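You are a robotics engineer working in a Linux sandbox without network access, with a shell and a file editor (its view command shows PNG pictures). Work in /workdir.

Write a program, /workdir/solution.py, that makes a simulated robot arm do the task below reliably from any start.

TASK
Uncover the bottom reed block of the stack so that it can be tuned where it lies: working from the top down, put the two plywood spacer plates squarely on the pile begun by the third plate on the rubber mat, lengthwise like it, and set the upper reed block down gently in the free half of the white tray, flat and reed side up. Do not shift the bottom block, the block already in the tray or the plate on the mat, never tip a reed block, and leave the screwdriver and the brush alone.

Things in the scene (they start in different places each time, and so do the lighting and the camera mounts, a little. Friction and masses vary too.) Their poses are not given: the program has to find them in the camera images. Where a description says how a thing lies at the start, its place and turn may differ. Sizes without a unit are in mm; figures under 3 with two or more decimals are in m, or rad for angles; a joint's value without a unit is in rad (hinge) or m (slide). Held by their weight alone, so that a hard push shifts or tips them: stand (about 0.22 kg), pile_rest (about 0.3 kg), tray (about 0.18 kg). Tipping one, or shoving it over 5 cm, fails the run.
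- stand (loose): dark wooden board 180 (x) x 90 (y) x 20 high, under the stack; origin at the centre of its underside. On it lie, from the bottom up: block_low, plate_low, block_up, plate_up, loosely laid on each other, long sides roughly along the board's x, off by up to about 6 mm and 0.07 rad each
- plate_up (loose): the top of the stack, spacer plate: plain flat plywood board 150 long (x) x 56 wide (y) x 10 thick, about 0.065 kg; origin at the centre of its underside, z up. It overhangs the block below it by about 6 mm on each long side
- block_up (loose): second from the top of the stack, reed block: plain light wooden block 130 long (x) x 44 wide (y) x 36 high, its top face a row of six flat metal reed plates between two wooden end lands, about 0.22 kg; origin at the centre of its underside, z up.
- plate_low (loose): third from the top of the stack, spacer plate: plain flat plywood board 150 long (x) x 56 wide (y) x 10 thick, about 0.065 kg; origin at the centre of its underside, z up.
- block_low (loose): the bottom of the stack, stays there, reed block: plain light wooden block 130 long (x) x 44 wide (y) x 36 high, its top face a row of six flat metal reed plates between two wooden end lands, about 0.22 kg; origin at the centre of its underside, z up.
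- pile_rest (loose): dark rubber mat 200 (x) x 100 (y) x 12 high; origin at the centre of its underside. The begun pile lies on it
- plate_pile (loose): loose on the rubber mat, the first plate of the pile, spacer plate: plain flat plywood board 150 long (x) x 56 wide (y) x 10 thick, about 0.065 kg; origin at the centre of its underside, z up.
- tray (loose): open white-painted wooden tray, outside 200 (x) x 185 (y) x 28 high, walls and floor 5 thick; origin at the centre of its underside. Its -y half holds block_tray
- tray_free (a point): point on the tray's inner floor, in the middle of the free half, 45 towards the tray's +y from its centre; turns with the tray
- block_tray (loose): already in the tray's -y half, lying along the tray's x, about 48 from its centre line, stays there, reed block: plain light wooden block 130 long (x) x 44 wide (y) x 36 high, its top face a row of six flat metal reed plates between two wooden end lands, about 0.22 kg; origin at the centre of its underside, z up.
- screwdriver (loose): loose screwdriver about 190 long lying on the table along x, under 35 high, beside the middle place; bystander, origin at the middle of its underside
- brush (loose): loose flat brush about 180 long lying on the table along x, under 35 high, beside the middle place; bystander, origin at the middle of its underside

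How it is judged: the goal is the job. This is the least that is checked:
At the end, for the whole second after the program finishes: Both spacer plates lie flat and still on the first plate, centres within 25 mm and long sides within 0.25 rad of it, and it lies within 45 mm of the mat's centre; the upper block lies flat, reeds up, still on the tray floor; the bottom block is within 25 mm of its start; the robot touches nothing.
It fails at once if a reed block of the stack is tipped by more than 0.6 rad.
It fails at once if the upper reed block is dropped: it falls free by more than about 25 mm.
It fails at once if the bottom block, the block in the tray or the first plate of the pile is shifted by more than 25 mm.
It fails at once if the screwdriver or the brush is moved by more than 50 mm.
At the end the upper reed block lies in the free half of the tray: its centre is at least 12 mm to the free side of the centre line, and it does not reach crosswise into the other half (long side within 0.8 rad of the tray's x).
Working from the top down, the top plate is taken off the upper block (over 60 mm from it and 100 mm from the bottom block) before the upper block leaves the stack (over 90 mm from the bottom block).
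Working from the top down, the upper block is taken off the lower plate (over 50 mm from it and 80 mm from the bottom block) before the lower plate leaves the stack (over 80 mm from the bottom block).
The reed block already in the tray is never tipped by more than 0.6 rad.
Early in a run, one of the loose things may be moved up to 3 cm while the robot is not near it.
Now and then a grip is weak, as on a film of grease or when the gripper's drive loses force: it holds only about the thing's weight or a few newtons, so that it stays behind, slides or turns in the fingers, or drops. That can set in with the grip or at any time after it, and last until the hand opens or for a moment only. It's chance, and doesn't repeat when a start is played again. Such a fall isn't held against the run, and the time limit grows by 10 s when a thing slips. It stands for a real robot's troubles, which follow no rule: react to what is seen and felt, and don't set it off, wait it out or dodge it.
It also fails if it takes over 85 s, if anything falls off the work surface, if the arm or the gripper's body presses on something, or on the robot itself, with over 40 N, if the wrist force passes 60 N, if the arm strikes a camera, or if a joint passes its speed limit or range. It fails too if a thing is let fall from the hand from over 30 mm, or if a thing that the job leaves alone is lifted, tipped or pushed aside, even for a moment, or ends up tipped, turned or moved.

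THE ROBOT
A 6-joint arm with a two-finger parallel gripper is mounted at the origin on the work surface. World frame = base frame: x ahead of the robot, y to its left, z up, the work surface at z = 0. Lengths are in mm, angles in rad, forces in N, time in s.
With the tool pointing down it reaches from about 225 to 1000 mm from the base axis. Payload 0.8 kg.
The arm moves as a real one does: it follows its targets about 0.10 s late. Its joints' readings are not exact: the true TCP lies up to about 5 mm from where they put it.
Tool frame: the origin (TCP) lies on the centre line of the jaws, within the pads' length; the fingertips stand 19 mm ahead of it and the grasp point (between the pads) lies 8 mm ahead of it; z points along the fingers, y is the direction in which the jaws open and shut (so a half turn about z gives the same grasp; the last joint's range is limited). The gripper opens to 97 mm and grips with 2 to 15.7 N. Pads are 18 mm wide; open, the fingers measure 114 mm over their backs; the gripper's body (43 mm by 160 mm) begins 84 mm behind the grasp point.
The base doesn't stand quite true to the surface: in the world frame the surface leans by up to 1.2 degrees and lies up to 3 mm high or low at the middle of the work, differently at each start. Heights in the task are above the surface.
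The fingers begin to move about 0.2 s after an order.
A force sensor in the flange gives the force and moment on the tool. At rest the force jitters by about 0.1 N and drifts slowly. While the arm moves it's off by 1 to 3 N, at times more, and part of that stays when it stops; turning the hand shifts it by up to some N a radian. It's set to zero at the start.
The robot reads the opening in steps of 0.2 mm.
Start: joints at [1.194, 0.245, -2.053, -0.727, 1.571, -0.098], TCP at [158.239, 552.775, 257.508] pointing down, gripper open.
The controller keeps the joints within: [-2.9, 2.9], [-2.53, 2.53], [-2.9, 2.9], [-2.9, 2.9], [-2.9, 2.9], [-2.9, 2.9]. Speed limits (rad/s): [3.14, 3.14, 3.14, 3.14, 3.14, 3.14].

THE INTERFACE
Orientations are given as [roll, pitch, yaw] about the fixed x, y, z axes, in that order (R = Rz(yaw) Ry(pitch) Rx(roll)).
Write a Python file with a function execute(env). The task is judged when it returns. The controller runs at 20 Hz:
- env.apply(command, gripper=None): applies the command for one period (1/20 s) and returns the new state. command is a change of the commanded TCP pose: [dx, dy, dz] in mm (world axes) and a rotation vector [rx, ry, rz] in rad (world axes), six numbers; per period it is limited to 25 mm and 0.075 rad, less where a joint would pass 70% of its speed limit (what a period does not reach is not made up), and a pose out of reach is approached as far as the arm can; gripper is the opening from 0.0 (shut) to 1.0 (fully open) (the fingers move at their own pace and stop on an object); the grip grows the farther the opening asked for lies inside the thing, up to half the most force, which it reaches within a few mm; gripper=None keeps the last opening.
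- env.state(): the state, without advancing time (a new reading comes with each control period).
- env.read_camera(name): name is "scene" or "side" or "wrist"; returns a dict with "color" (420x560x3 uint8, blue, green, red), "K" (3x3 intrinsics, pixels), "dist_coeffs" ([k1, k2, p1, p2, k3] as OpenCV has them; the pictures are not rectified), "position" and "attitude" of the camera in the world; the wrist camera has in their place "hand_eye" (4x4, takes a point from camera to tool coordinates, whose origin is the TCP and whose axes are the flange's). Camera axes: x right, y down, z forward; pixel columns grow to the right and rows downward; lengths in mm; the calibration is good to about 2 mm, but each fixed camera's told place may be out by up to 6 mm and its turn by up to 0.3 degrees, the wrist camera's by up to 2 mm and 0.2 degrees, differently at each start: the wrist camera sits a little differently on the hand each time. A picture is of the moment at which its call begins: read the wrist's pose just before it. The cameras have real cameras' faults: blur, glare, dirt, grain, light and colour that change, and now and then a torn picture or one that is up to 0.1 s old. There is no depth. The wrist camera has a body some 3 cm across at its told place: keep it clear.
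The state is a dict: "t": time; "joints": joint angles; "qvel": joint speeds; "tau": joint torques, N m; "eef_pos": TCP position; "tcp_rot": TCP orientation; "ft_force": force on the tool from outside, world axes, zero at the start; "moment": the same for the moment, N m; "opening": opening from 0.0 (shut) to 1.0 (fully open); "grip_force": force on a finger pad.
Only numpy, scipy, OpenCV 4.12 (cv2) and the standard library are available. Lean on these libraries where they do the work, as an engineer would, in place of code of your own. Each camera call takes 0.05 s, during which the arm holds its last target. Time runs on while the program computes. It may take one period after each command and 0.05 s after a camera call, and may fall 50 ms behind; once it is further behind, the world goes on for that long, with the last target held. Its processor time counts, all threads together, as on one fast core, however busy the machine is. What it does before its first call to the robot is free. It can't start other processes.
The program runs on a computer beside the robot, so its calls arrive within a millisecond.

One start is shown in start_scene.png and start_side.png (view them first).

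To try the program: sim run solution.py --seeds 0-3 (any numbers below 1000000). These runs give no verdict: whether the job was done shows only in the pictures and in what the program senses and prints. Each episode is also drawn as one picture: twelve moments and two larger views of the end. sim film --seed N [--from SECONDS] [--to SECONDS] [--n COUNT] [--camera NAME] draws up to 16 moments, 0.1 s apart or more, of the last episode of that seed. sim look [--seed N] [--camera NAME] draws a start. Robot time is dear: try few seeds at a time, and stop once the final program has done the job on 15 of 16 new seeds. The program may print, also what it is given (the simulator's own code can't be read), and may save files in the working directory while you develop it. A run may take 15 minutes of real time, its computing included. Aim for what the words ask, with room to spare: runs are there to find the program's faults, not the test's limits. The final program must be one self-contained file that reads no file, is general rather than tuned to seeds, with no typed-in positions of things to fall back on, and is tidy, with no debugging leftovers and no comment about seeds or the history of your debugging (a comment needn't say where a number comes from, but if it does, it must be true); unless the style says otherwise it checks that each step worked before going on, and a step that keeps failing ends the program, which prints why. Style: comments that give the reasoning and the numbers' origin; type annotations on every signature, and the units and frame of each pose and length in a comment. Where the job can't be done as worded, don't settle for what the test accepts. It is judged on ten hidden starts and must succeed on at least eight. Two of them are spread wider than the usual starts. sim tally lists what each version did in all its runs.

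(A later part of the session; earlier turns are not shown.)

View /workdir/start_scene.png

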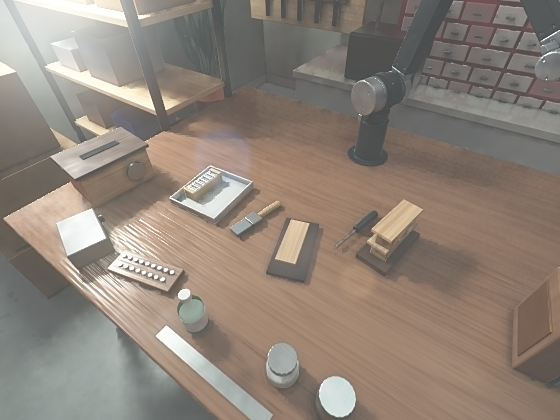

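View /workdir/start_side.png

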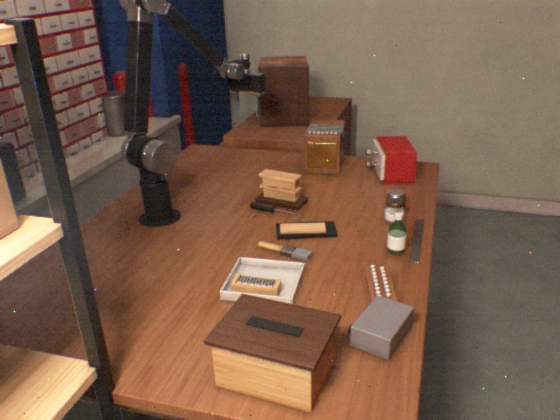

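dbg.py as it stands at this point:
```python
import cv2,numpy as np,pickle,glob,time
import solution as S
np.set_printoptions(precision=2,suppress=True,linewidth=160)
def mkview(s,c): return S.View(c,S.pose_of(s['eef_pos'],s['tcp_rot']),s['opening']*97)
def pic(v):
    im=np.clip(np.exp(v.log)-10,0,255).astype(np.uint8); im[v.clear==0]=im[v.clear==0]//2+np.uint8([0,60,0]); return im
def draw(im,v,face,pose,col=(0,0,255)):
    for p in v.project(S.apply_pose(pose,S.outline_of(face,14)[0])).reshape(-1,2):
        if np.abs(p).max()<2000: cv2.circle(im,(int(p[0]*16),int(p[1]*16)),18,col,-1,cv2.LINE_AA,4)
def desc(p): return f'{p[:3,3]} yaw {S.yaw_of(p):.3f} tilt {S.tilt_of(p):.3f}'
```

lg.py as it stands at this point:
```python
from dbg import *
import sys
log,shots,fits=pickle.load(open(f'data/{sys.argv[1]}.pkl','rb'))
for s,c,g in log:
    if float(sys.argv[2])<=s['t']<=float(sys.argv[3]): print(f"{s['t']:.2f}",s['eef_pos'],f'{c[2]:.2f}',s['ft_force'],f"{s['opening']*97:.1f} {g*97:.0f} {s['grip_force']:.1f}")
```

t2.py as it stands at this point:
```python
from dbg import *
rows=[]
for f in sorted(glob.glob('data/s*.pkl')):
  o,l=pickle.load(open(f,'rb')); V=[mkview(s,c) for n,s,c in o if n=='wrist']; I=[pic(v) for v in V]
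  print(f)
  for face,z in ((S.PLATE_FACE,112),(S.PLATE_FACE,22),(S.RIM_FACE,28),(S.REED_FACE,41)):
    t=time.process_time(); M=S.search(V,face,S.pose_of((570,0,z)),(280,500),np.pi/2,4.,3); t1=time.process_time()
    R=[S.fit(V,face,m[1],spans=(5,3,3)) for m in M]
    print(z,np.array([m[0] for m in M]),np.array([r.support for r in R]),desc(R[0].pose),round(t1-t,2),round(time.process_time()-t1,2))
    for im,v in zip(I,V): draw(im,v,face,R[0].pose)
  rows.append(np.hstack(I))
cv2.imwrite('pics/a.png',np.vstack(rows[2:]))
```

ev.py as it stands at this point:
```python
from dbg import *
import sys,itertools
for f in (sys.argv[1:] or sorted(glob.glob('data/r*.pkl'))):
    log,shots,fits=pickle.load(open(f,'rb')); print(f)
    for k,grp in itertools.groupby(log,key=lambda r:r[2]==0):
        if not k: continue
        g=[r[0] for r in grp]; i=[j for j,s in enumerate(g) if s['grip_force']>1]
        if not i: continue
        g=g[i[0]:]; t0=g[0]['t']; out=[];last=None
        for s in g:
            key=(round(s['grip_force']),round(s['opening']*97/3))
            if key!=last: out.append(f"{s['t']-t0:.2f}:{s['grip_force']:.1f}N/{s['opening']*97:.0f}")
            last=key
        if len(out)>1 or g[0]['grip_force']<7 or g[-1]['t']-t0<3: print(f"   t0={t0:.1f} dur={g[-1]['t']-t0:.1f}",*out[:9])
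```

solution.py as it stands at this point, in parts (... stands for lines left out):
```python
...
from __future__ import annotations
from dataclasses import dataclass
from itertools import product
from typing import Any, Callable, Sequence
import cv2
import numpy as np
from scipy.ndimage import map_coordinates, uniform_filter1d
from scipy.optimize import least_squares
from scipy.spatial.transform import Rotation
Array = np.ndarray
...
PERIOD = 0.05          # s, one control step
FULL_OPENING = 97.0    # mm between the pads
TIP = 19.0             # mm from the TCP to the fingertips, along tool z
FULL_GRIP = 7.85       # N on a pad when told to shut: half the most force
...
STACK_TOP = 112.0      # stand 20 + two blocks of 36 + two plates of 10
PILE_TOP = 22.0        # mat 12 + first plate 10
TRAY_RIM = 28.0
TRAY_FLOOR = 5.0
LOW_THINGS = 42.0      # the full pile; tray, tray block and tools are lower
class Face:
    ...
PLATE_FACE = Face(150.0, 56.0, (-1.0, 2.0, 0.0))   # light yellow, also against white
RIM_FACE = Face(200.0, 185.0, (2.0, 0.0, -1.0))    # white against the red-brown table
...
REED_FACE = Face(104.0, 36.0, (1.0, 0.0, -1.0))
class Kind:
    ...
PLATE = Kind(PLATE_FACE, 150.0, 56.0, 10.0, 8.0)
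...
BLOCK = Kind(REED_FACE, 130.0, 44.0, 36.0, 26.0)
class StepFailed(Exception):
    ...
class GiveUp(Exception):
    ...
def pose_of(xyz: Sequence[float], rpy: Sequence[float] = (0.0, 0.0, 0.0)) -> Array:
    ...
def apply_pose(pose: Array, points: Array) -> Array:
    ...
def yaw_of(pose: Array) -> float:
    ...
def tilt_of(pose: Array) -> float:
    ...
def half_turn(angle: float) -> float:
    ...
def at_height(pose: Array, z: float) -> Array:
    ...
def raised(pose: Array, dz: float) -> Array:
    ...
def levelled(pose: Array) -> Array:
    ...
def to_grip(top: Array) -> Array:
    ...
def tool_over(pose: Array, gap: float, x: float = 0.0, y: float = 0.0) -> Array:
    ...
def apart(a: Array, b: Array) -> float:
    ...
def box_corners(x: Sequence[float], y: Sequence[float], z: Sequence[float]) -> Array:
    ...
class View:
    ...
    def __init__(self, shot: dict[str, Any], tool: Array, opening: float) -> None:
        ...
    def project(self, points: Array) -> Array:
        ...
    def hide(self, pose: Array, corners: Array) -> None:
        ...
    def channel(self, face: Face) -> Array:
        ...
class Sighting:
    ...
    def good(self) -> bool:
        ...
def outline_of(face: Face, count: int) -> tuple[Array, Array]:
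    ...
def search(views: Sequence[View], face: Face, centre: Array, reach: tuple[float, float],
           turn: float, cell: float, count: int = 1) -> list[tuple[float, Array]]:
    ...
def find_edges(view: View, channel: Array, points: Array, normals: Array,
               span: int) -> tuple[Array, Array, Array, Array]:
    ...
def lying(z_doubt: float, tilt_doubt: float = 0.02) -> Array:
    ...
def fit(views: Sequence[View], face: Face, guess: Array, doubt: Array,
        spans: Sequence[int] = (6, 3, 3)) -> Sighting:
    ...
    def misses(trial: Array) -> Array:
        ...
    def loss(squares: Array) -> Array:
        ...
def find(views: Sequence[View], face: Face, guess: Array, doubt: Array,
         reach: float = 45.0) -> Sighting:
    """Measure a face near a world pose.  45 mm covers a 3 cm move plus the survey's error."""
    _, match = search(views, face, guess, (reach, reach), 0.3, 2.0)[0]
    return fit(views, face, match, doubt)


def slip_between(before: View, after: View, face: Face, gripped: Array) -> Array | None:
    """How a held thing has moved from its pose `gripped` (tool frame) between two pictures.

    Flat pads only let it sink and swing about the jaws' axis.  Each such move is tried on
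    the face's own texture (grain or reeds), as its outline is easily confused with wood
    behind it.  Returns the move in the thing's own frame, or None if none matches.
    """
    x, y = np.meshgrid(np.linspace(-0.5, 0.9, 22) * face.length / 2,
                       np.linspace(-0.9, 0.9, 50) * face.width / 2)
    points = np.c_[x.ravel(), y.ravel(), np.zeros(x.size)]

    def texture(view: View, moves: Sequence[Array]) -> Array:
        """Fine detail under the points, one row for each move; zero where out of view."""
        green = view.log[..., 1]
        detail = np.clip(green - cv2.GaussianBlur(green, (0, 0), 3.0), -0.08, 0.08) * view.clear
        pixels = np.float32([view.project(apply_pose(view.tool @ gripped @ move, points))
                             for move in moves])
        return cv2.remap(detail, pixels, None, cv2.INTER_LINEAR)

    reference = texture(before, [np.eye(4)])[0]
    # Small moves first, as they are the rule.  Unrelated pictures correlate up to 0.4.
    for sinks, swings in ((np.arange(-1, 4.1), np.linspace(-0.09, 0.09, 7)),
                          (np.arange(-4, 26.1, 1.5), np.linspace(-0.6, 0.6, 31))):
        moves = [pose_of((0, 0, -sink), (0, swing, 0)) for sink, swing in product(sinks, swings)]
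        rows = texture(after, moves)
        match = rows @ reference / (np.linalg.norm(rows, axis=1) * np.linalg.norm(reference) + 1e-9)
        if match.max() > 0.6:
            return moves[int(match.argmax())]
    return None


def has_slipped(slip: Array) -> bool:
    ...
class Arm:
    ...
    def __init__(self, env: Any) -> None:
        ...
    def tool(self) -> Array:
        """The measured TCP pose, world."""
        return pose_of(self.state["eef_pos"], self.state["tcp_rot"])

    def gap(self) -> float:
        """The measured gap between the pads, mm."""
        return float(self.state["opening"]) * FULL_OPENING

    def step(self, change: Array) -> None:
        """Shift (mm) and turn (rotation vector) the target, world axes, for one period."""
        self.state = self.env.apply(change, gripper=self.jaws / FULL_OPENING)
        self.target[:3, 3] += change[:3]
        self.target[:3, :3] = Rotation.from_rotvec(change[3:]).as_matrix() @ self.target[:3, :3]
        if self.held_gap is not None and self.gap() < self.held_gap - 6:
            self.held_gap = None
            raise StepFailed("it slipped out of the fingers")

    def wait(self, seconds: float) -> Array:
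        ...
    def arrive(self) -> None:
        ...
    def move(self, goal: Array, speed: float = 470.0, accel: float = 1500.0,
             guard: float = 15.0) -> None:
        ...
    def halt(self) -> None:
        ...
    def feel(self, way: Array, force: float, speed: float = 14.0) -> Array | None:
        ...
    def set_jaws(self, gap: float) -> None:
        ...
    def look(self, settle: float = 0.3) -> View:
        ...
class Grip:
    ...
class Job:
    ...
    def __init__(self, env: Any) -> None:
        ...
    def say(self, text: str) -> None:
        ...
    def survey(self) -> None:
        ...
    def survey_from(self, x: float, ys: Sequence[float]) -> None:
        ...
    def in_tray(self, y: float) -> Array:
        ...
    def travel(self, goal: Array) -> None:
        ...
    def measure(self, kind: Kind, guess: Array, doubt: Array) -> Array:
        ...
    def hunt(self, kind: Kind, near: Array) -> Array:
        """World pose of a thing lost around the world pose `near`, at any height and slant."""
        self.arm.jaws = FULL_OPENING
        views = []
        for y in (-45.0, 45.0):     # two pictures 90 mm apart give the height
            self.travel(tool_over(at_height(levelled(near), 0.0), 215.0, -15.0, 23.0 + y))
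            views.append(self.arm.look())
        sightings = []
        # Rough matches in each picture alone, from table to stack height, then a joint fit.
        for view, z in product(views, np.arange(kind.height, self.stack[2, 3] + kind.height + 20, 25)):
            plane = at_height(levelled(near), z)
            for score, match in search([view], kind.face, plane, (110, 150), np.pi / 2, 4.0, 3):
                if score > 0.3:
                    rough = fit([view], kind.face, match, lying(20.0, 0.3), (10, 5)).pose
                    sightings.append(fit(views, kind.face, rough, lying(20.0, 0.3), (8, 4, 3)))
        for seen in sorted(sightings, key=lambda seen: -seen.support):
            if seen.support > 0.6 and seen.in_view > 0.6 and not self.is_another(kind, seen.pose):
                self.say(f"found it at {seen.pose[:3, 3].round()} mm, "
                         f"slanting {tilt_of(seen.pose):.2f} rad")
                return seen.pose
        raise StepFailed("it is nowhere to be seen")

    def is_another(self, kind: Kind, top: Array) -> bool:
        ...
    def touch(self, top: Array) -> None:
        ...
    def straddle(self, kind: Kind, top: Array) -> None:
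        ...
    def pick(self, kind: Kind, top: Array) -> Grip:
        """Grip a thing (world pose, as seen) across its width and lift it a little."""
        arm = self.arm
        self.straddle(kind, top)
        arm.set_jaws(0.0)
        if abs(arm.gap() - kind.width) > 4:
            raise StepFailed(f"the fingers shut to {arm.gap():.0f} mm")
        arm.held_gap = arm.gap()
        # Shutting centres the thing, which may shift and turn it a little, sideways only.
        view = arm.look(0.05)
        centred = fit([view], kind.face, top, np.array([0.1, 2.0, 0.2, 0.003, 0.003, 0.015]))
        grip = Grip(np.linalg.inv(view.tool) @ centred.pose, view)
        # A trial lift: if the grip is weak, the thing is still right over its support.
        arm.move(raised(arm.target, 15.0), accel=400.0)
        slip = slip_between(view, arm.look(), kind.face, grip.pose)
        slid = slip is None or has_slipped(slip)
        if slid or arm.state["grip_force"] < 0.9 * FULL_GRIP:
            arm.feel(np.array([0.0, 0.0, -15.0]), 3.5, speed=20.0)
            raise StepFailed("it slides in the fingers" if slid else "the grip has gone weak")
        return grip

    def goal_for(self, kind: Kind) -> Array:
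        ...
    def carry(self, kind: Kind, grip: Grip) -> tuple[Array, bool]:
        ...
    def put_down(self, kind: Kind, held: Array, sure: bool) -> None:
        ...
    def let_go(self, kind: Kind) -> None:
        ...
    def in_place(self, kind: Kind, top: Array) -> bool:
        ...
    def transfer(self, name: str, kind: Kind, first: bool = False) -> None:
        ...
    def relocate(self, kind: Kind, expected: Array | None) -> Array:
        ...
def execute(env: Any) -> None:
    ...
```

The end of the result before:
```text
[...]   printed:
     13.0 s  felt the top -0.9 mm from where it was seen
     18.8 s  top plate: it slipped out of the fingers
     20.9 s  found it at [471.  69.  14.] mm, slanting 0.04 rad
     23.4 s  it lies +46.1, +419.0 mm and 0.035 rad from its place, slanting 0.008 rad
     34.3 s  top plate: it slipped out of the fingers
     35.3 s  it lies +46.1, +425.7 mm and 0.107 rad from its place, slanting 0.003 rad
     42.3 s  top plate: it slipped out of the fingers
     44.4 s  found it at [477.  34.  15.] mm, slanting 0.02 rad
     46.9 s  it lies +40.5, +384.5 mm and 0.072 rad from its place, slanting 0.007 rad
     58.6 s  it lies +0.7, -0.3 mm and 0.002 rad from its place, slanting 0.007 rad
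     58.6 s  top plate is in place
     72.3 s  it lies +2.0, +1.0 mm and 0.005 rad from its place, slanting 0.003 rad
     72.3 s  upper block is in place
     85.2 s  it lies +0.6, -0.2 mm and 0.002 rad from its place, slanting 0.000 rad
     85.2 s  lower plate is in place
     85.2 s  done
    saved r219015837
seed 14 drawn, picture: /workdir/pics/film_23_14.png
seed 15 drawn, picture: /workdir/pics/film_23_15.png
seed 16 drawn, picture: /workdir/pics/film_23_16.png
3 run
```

```bash
cd /workdir; python3 - <<'E'
from dbg import *
I=[]
for f,ts in (('r218882579',(22,33,45,64)),('r219006258',(25.5,46,48.9,52.9)),('r219009863',(22.5,26,28.3,39)),('r219015837',(23,33,35,46))):
    log,shots,fits=pickle.load(open(f'data/{f}.pkl','rb'))
    for t in ts:
        i=[j for j,(s,c) in enumerate(shots) if s['t']>t-.3][0]; v=mkview(*shots[i]); im=pic(v)
        F=[x for x in fits if x[0]==i]
        if len(F)==1: draw(im,v,S.Face(*F[0][2]),F[0][3])
        cv2.putText(im,f"{shots[i][0]['t']:.1f}",(10,25),0,.7,(255,255,0),2); I.append(im)
cv2.imwrite('pics/a.png',np.vstack([np.hstack(I[i:i+4]) for i in range(0,16,4)]))
E
python3 ev.py data/r2190*.pkl data/r2189*
```

View /workdir/pics/a.png

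```text
data/r219006258.pkl
   t0=17.8 dur=3.5 0.00:7.8N/56 2.85:0.0N/56 3.15:0.0N/50 3.20:0.0N/43 3.25:0.0N/36 3.30:0.0N/28 3.35:0.0N/21 3.40:0.0N/14 3.45:0.0N/6
   t0=28.5 dur=7.2 0.00:7.4N/56 0.05:7.8N/56
   t0=44.3 dur=3.1 0.00:7.8N/44 2.35:0.0N/44 2.65:0.0N/38 2.70:0.0N/31 2.75:0.0N/24 2.80:0.0N/17 2.85:0.0N/9 2.90:0.0N/3 2.95:0.0N/1
data/r219009863.pkl
   t0=15.2 dur=3.6 0.00:7.8N/56 2.85:0.0N/56 3.20:0.0N/43 3.25:0.0N/36 3.30:0.0N/28 3.35:0.0N/21 3.40:0.0N/14 3.45:0.0N/6 3.50:0.0N/2
   t0=26.7 dur=0.9 0.00:8.7N/56 0.05:7.8N/56 0.20:5.9N/56 0.30:2.1N/56 0.55:1.1N/54 0.60:0.0N/42 0.65:0.0N/28 0.70:0.0N/13 0.75:0.0N/4
   t0=32.4 dur=3.0 0.00:7.6N/56 2.35:0.0N/56 2.65:0.0N/50 2.70:0.0N/43 2.75:0.0N/35 2.80:0.0N/28 2.85:0.0N/21 2.90:0.0N/13 2.95:0.0N/6
data/r219015837.pkl
   t0=15.7 dur=3.5 0.00:7.8N/56 2.90:0.0N/56 3.15:0.0N/50 3.20:0.0N/43 3.25:0.0N/36 3.30:0.0N/28 3.35:0.0N/21 3.40:0.0N/14 3.45:0.0N/6
   t0=33.7 dur=1.0 0.00:8.6N/56 0.05:7.8N/56 0.20:5.1N/56 0.35:4.5N/56 0.60:0.0N/46 0.65:0.0N/31 0.70:0.0N/16 0.75:0.0N/6 0.80:0.0N/2
   t0=39.7 dur=3.0 0.00:7.6N/56 2.35:0.0N/56 2.65:0.0N/50 2.70:0.0N/43 2.75:0.0N/36 2.80:0.0N/28 2.85:0.0N/21 2.90:0.0N/14 2.95:0.0N/6
data/r218940606.pkl
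   t0=30.2 dur=2.9 0.00:7.8N/44 2.30:0.0N/44 2.55:0.0N/38 2.60:0.0N/31 2.65:0.0N/24 2.70:0.0N/17 2.75:0.0N/9 2.80:0.0N/3 2.85:0.0N/1
   t0=39.9 dur=2.5 0.00:8.2N/44
```

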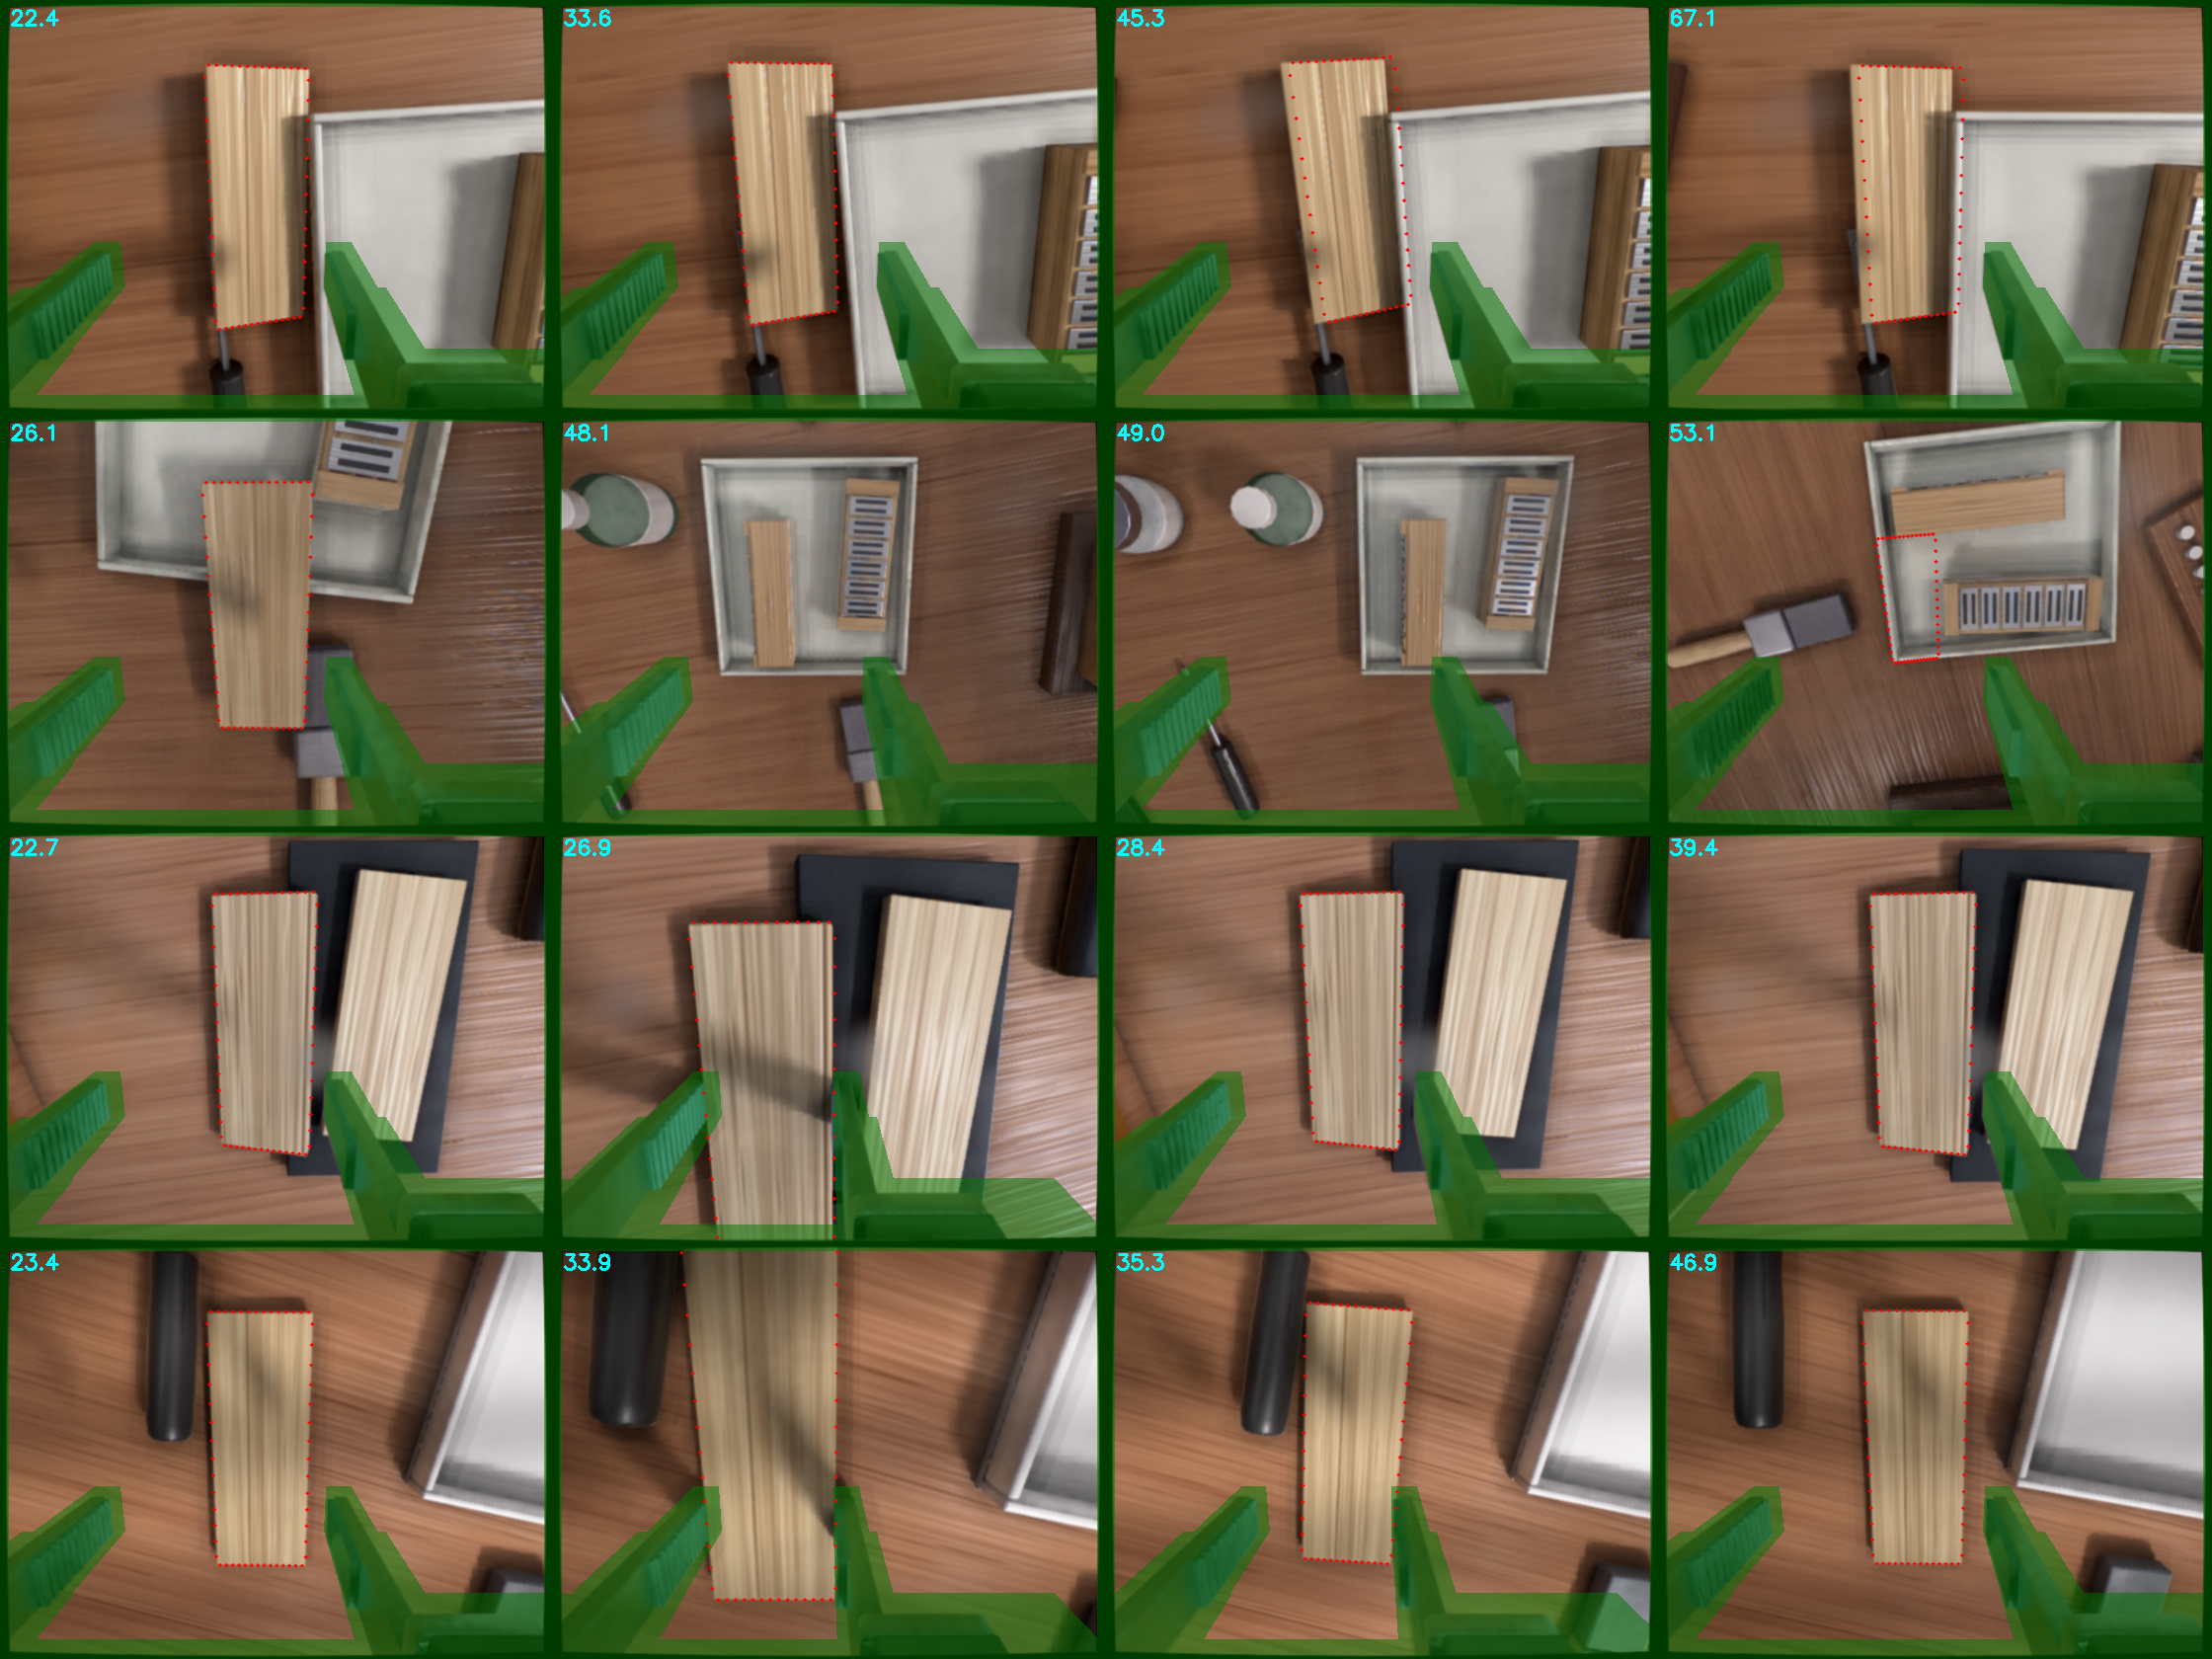

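```bash
cd /workdir; python3 - <<'E'
s=open('solution.py').read()
def rep(a,b):
    global s
    assert s.count(a)==1,(s.count(a),a); s=s.replace(a,b)
rep('''def slip_between(''','''def has_wooden_ends(view: View, kind: Kind, top: Array) -> bool:
    """Whether both ends of a top face (world pose) are wood, not the white of the tray."""
    x = kind.length / 2 - 6     # the middle of a block's end lands
    ends = np.array([[(end, y, 0.0) for y in np.linspace(-15, 15, 7)] for end in (-x, x)])
    colours = cv2.remap(view.log, np.float32(view.project(apply_pose(top, ends))), None,
                        cv2.INTER_LINEAR)
    # Log red less log blue is over 0.3 on the light woods and about 0 on white paint.
    return bool(np.all(np.median(colours[..., 2] - colours[..., 0], axis=1) > 0.17))


def slip_between(''')
rep('''            if seen.support > 0.6 and seen.in_view > 0.6 and not self.is_another(kind, seen.pose):
''','''            if (seen.good() and has_wooden_ends(views[0], kind, seen.pose)
                    and not self.is_another(kind, seen.pose)):
''')
rep('''        # A trial lift: if the grip is weak, the thing is still right over its support.
''','''        if arm.grip_is_weak():
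            raise StepFailed("the grip has gone weak")
        # A trial lift: if the pads slide, the thing is still right over its support.
''')
rep('''slid or arm.state["grip_force"] < 0.9 * FULL_GRIP:''','slid or arm.grip_is_weak():')
rep('''    def step(self, change''','''    def grip_is_weak(self) -> bool:
        """Whether the shut fingers press clearly less than they should."""
        return bool(self.state["grip_force"] < 0.9 * FULL_GRIP)

    def step(self, change''')
open('solution.py','w').write(s)
E
python3 - <<'E'
from dbg import *
R={0:[],1:[]};W=[]
for f in sorted(glob.glob('data/r*.pkl')):
    log,shots,fits=pickle.load(open(f,'rb'))
    for x in fits:
        if x[1]==1 and x[5]>.85 and x[4]>.9 and sum(y[0]==x[0] for y in fits)==1 and x[2][0]<160:
            v=mkview(*shots[x[0]]); k=S.PLATE if x[2][0]==150 else S.BLOCK; X=k.length/2-6
            e=np.array([[(end, y, 0.0) for y in np.linspace(-15, 15, 7)] for end in (-X, X)])
            c=cv2.remap(v.log,np.float32(v.project(S.apply_pose(x[3],e))),None,1); R[k is S.BLOCK].append(np.median(c[...,2]-c[...,0],axis=1).min())
    t=[x for x in fits if x[2][0]==200][0]
    for i in range(3):
        v=mkview(*shots[i]); p=v.project(S.apply_pose(t[3],np.array([0,40,-23.]))).astype(int)
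        if 20<p[0]<540 and v.clear[p[1],p[0]]: W.append(v.log[p[1],p[0],2]-v.log[p[1],p[0],0])
for r in (R[0],R[1],W): print(np.percentile(r,[0,5,50,95,100]))
E
python3 lg.py r219009863 58 60.5; python3 ev.py data/r219009863.pkl
```

```text
[0.14 0.22 0.36 0.42 0.52]
[0.2  0.3  0.43 0.51 0.53]
[-0.04 -0.03  0.04  0.08  0.12]
58.03 [ 459.42 -355.21  114.45] 0.00 [ 1.62 -3.14 -1.43] 44.3 0 7.8
58.08 [ 459.38 -355.18  114.21] 0.00 [ 1.62 -3.05 -1.31] 44.3 0 7.8
58.24 [ 459.31 -355.11  113.74] -0.81 [ 1.82 -3.37 -1.51] 44.3 0 7.8
58.29 [ 459.25 -355.05  113.31] -2.36 [ 1.56 -2.76 -1.5 ] 44.3 0 7.8
58.34 [ 459.12 -354.92  111.91] -3.76 [ 1.14 -3.06 -1.32] 44.3 0 7.8
58.39 [ 459.64 -355.41  109.78] -4.90 [ 1.98 -2.51 -0.62] 44.3 0 7.8
58.44 [ 460.18 -355.92  106.17] -5.70 [ 2.11 -2.99 -0.06] 44.3 0 7.8
58.49 [ 460.65 -356.37  101.2 ] -6.12 [ 2.36 -3.1  -0.8 ] 44.3 0 7.8
58.54 [ 461.07 -356.77   95.28] -6.12 [ 2.94 -3.2  -0.72] 44.3 0 7.8
58.59 [ 461.49 -356.93   88.87] -5.70 [ 1.46 -3.39 -1.06] 44.3 0 7.8
58.64 [ 462.13 -356.56   82.46] -4.90 [ 2.26 -3.33 -1.53] 44.3 0 7.8
58.69 [ 462.81 -355.91   76.54] -3.76 [ 2.04 -2.21 -1.73] 44.3 0 7.8
58.74 [ 463.44 -355.13   71.55] -2.36 [ 1.96 -2.88 -2.69] 44.3 0 7.8
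58.79 [ 463.99 -354.4    67.87] -0.81 [ 1.78 -2.61 -0.9 ] 44.3 0 7.8
58.84 [ 464.46 -353.82   65.75] -0.64 [ 2.12 -2.99 -1.94] 44.3 0 7.8
58.89 [ 464.92 -353.58   64.98] -1.85 [ 2.2  -2.97 -1.97] 44.3 0 7.8
58.94 [ 465.47 -353.61   64.57] -2.88 [ 1.48 -2.88 -1.27] 44.3 0 7.8
58.99 [ 465.94 -353.7    63.4 ] -3.62 [ 1.06 -4.11 -1.6 ] 44.3 0 7.8
59.04 [ 466.23 -353.73   60.99] -4.02 [ 1.45 -3.2  -1.19] 44.3 0 7.8
59.09 [ 466.33 -353.68   57.47] -4.02 [ 2.04 -3.24 -1.11] 44.3 0 7.8
59.14 [ 466.28 -353.54   53.28] -3.62 [ 1.54 -2.58 -1.79] 44.3 0 7.8
59.19 [ 466.13 -353.33   48.97] -2.88 [ 1.7  -3.47 -2.46] 44.3 0 7.8
59.24 [ 465.92 -353.12   45.08] -1.85 [ 2.41 -3.22 -1.8 ] 44.3 0 7.8
59.29 [ 465.72 -352.92   42.04] -0.64 [ 2.05 -3.48 -2.61] 44.3 0 7.8
59.34 [ 465.59 -352.8    40.2 ] 0.00 [ 1.83 -3.02 -1.85] 44.3 0 7.8
59.39 [ 465.6  -352.8    39.55] 0.00 [ 2.18 -2.88 -1.58] 44.3 0 7.8
59.44 [ 465.72 -352.91   39.65] 0.00 [ 2.05 -3.   -1.4 ] 44.3 0 7.8
59.49 [ 465.76 -352.92   39.68] 0.00 [ 2.1  -3.   -1.27] 44.3 0 7.8
59.54 [ 465.75 -352.91   39.67] 0.00 [ 2.21 -3.07 -1.41] 44.3 0 7.8
59.59 [ 465.75 -352.91   39.67] -0.70 [ 1.92 -2.92 -1.49] 44.3 0 7.8
59.64 [ 465.87 -353.01   39.79] -0.70 [ 2.   -2.76 -0.93] 44.3 0 7.8
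59.69 [ 466.07 -353.2    39.97] -0.70 [ 1.82 -2.61 -0.67] 44.3 0 7.8
59.74 [ 466.14 -353.26   39.64] -0.70 [ 1.89 -2.84 -1.22] 44.3 0 7.8
59.79 [ 466.09 -353.22   38.92] -0.70 [ 1.37 -2.31 -1.72] 44.3 0 7.8
59.84 [ 466.01 -353.15   38.05] -0.70 [ 1.69 -2.79 -1.97] 44.3 0 7.8
59.89 [ 465.93 -353.07   37.14] -0.70 [ 1.64 -2.17 -1.46] 44.3 0 7.8
59.94 [ 465.86 -353.01   36.26] -0.70 [ 1.68 -2.79 -1.49] 44.3 0 7.8
59.99 [ 465.79 -352.96   35.42] -0.70 [ 1.8  -3.21 -1.13] 44.3 0 7.8
60.04 [ 465.77 -352.92   34.63] -0.70 [ 1.56 -3.03 -1.56] 44.3 0 7.8
60.09 [ 465.99 -353.13   34.02] -0.70 [ 1.44 -3.38 -1.65] 44.3 0 7.8
60.14 [ 466.17 -353.3    33.41] -0.70 [ 1.51 -3.09 -1.24] 44.3 0 7.8
60.19 [ 466.22 -353.34   32.73] -0.70 [ 1.92 -2.6  -0.9 ] 44.3 0 7.8
60.24 [ 466.18 -353.31   31.99] -0.70 [ 2.08 -2.28 -0.95] 44.3 0 7.8
60.29 [ 466.21 -353.34   31.36] -0.70 [ 0.6  -1.5   2.59] 44.3 0 7.8
60.34 [ 466.6 -353.7   31.3] 2.19 [ 0.78 -1.91  4.24] 44.3 0 7.7
60.39 [ 466.72 -353.8    31.33] 0.00 [ 0.6  -2.54  1.16] 44.3 55 7.8
60.44 [ 466.81 -353.68   31.33] 0.00 [ 1.23 -3.7   1.3 ] 44.3 55 7.8
60.49 [ 466.82 -353.6    31.3 ] 0.00 [ 1.49 -4.11  2.81] 44.3 55 7.7
data/r219009863.pkl
   t0=15.2 dur=3.6 0.00:7.8N/56 2.85:0.0N/56 3.20:0.0N/43 3.25:0.0N/36 3.30:0.0N/28 3.35:0.0N/21 3.40:0.0N/14 3.45:0.0N/6 3.50:0.0N/2
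   t0=26.7 dur=0.9 0.00:8.7N/56 0.05:7.8N/56 0.20:5.9N/56 0.30:2.1N/56 0.55:1.1N/54 0.60:0.0N/42 0.65:0.0N/28 0.70:0.0N/13 0.75:0.0N/4
   t0=32.4 dur=3.0 0.00:7.6N/56 2.35:0.0N/56 2.65:0.0N/50 2.70:0.0N/43 2.75:0.0N/35 2.80:0.0N/28 2.85:0.0N/21 2.90:0.0N/13 2.95:0.0N/6
```

```bash
cd /workdir; sed -i 's/# Log red less log blue is over 0.3 on the light woods and about 0 on white paint./# In wrist pictures log red less log blue is about 0.4 on these woods, 0.04 on the tray./; s/axis=1) > 0.17))/axis=1) > 0.13))/' solution.py; python3 - <<'E'
from dbg import *
log,shots,fits=pickle.load(open('data/r219009863.pkl','rb'))
I=[]
for i,(s,c) in enumerate(shots):
    if 52<s['t']<62:
        v=mkview(s,c); im=pic(v)
        for x in fits:
            if x[0]==i: draw(im,v,S.Face(*x[2]),x[3]); print(s['t'],desc(x[3]),x[4],(np.linalg.inv(v.tool)@x[3])[:3,3])
        I.append(im)
cv2.imwrite('pics/a.png',np.hstack(I[-4:]))
E
python3 lg.py r219009863 60.4 61.4
```

View /workdir/pics/a.png

```text
54.6333 [459.49  61.57 104.89] yaw -0.575 tilt 0.000 0.15 [ 0.12  2.43 -6.92]
58.0833 [ 472.21 -398.63   24.64] yaw 0.138 tilt 0.005 1.0 [ 6.29 44.74 89.63]
61.7417 [ 466.   -350.76   34.7 ] yaw 0.142 tilt 0.013 1.0 [16.52  9.17 73.83]
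60.44 [ 466.81 -353.68   31.33] 0.00 [ 1.23 -3.7   1.3 ] 44.3 55 7.8
60.49 [ 466.82 -353.6    31.3 ] 0.00 [ 1.49 -4.11  2.81] 44.3 55 7.7
60.54 [ 466.84 -353.62   31.29] 0.00 [ 0.53 -3.36  5.07] 44.3 55 7.7
60.59 [ 466.59 -353.16   30.87] 0.00 [ 1.88 -2.88  0.6 ] 47.6 55 0.0
60.64 [ 466.62 -353.06   30.84] 0.00 [ 1.96 -3.25  0.47] 52.2 55 0.0
60.69 [ 466.64 -352.99   30.82] 0.00 [ 1.87 -2.83  0.47] 54.1 55 0.0
60.74 [ 466.57 -352.9    30.74] 1.75 [ 1.58 -3.45  0.67] 54.7 55 0.0
60.79 [ 466.22 -352.58   30.6 ] 4.99 [ 1.93 -2.93 -0.58] 54.9 55 0.0
60.84 [ 465.95 -352.32   32.39] 7.46 [ 1.9  -3.19 -0.55] 54.9 55 0.0
60.89 [ 466.01 -352.37   37.42] 8.80 [ 3.76 -3.55 -0.2 ] 55.1 55 0.0
60.94 [ 466.36 -352.69   45.33] 8.80 [ 3.08 -2.81 -0.42] 55.1 55 0.0
60.99 [ 466.7  -353.     54.53] 7.46 [ 3.41 -1.8  -0.6 ] 55.1 55 0.0
61.04 [ 466.93 -353.21   63.57] 4.99 [ 1.74 -2.75  1.42] 55.1 55 0.0
61.09 [ 467.07 -353.34   71.16] 1.75 [ 1.13 -2.68  1.21] 55.1 55 0.0
61.14 [ 467.17 -353.43   76.32] 1.45 [ 1.81 -3.48 -0.14] 55.1 97 0.0
61.19 [ 467.15 -353.42   79.28] 4.05 [ 2.03 -3.15  0.36] 55.1 97 0.0
61.24 [ 466.84 -353.15   82.09] 5.86 [ 1.78 -3.84  0.06] 55.1 97 0.0
61.29 [ 464.83 -351.29   85.78] 6.50 [ 2.27 -2.14 -0.79] 55.1 97 0.0
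61.34 [ 461.35 -348.39   90.81] 5.86 [ 1.36 -2.27 -1.14] 58.1 97 0.0
61.39 [ 457.54 -345.95   96.87] 4.05 [ 1.93 -2.93 -0.61] 64.3 97 0.0
```

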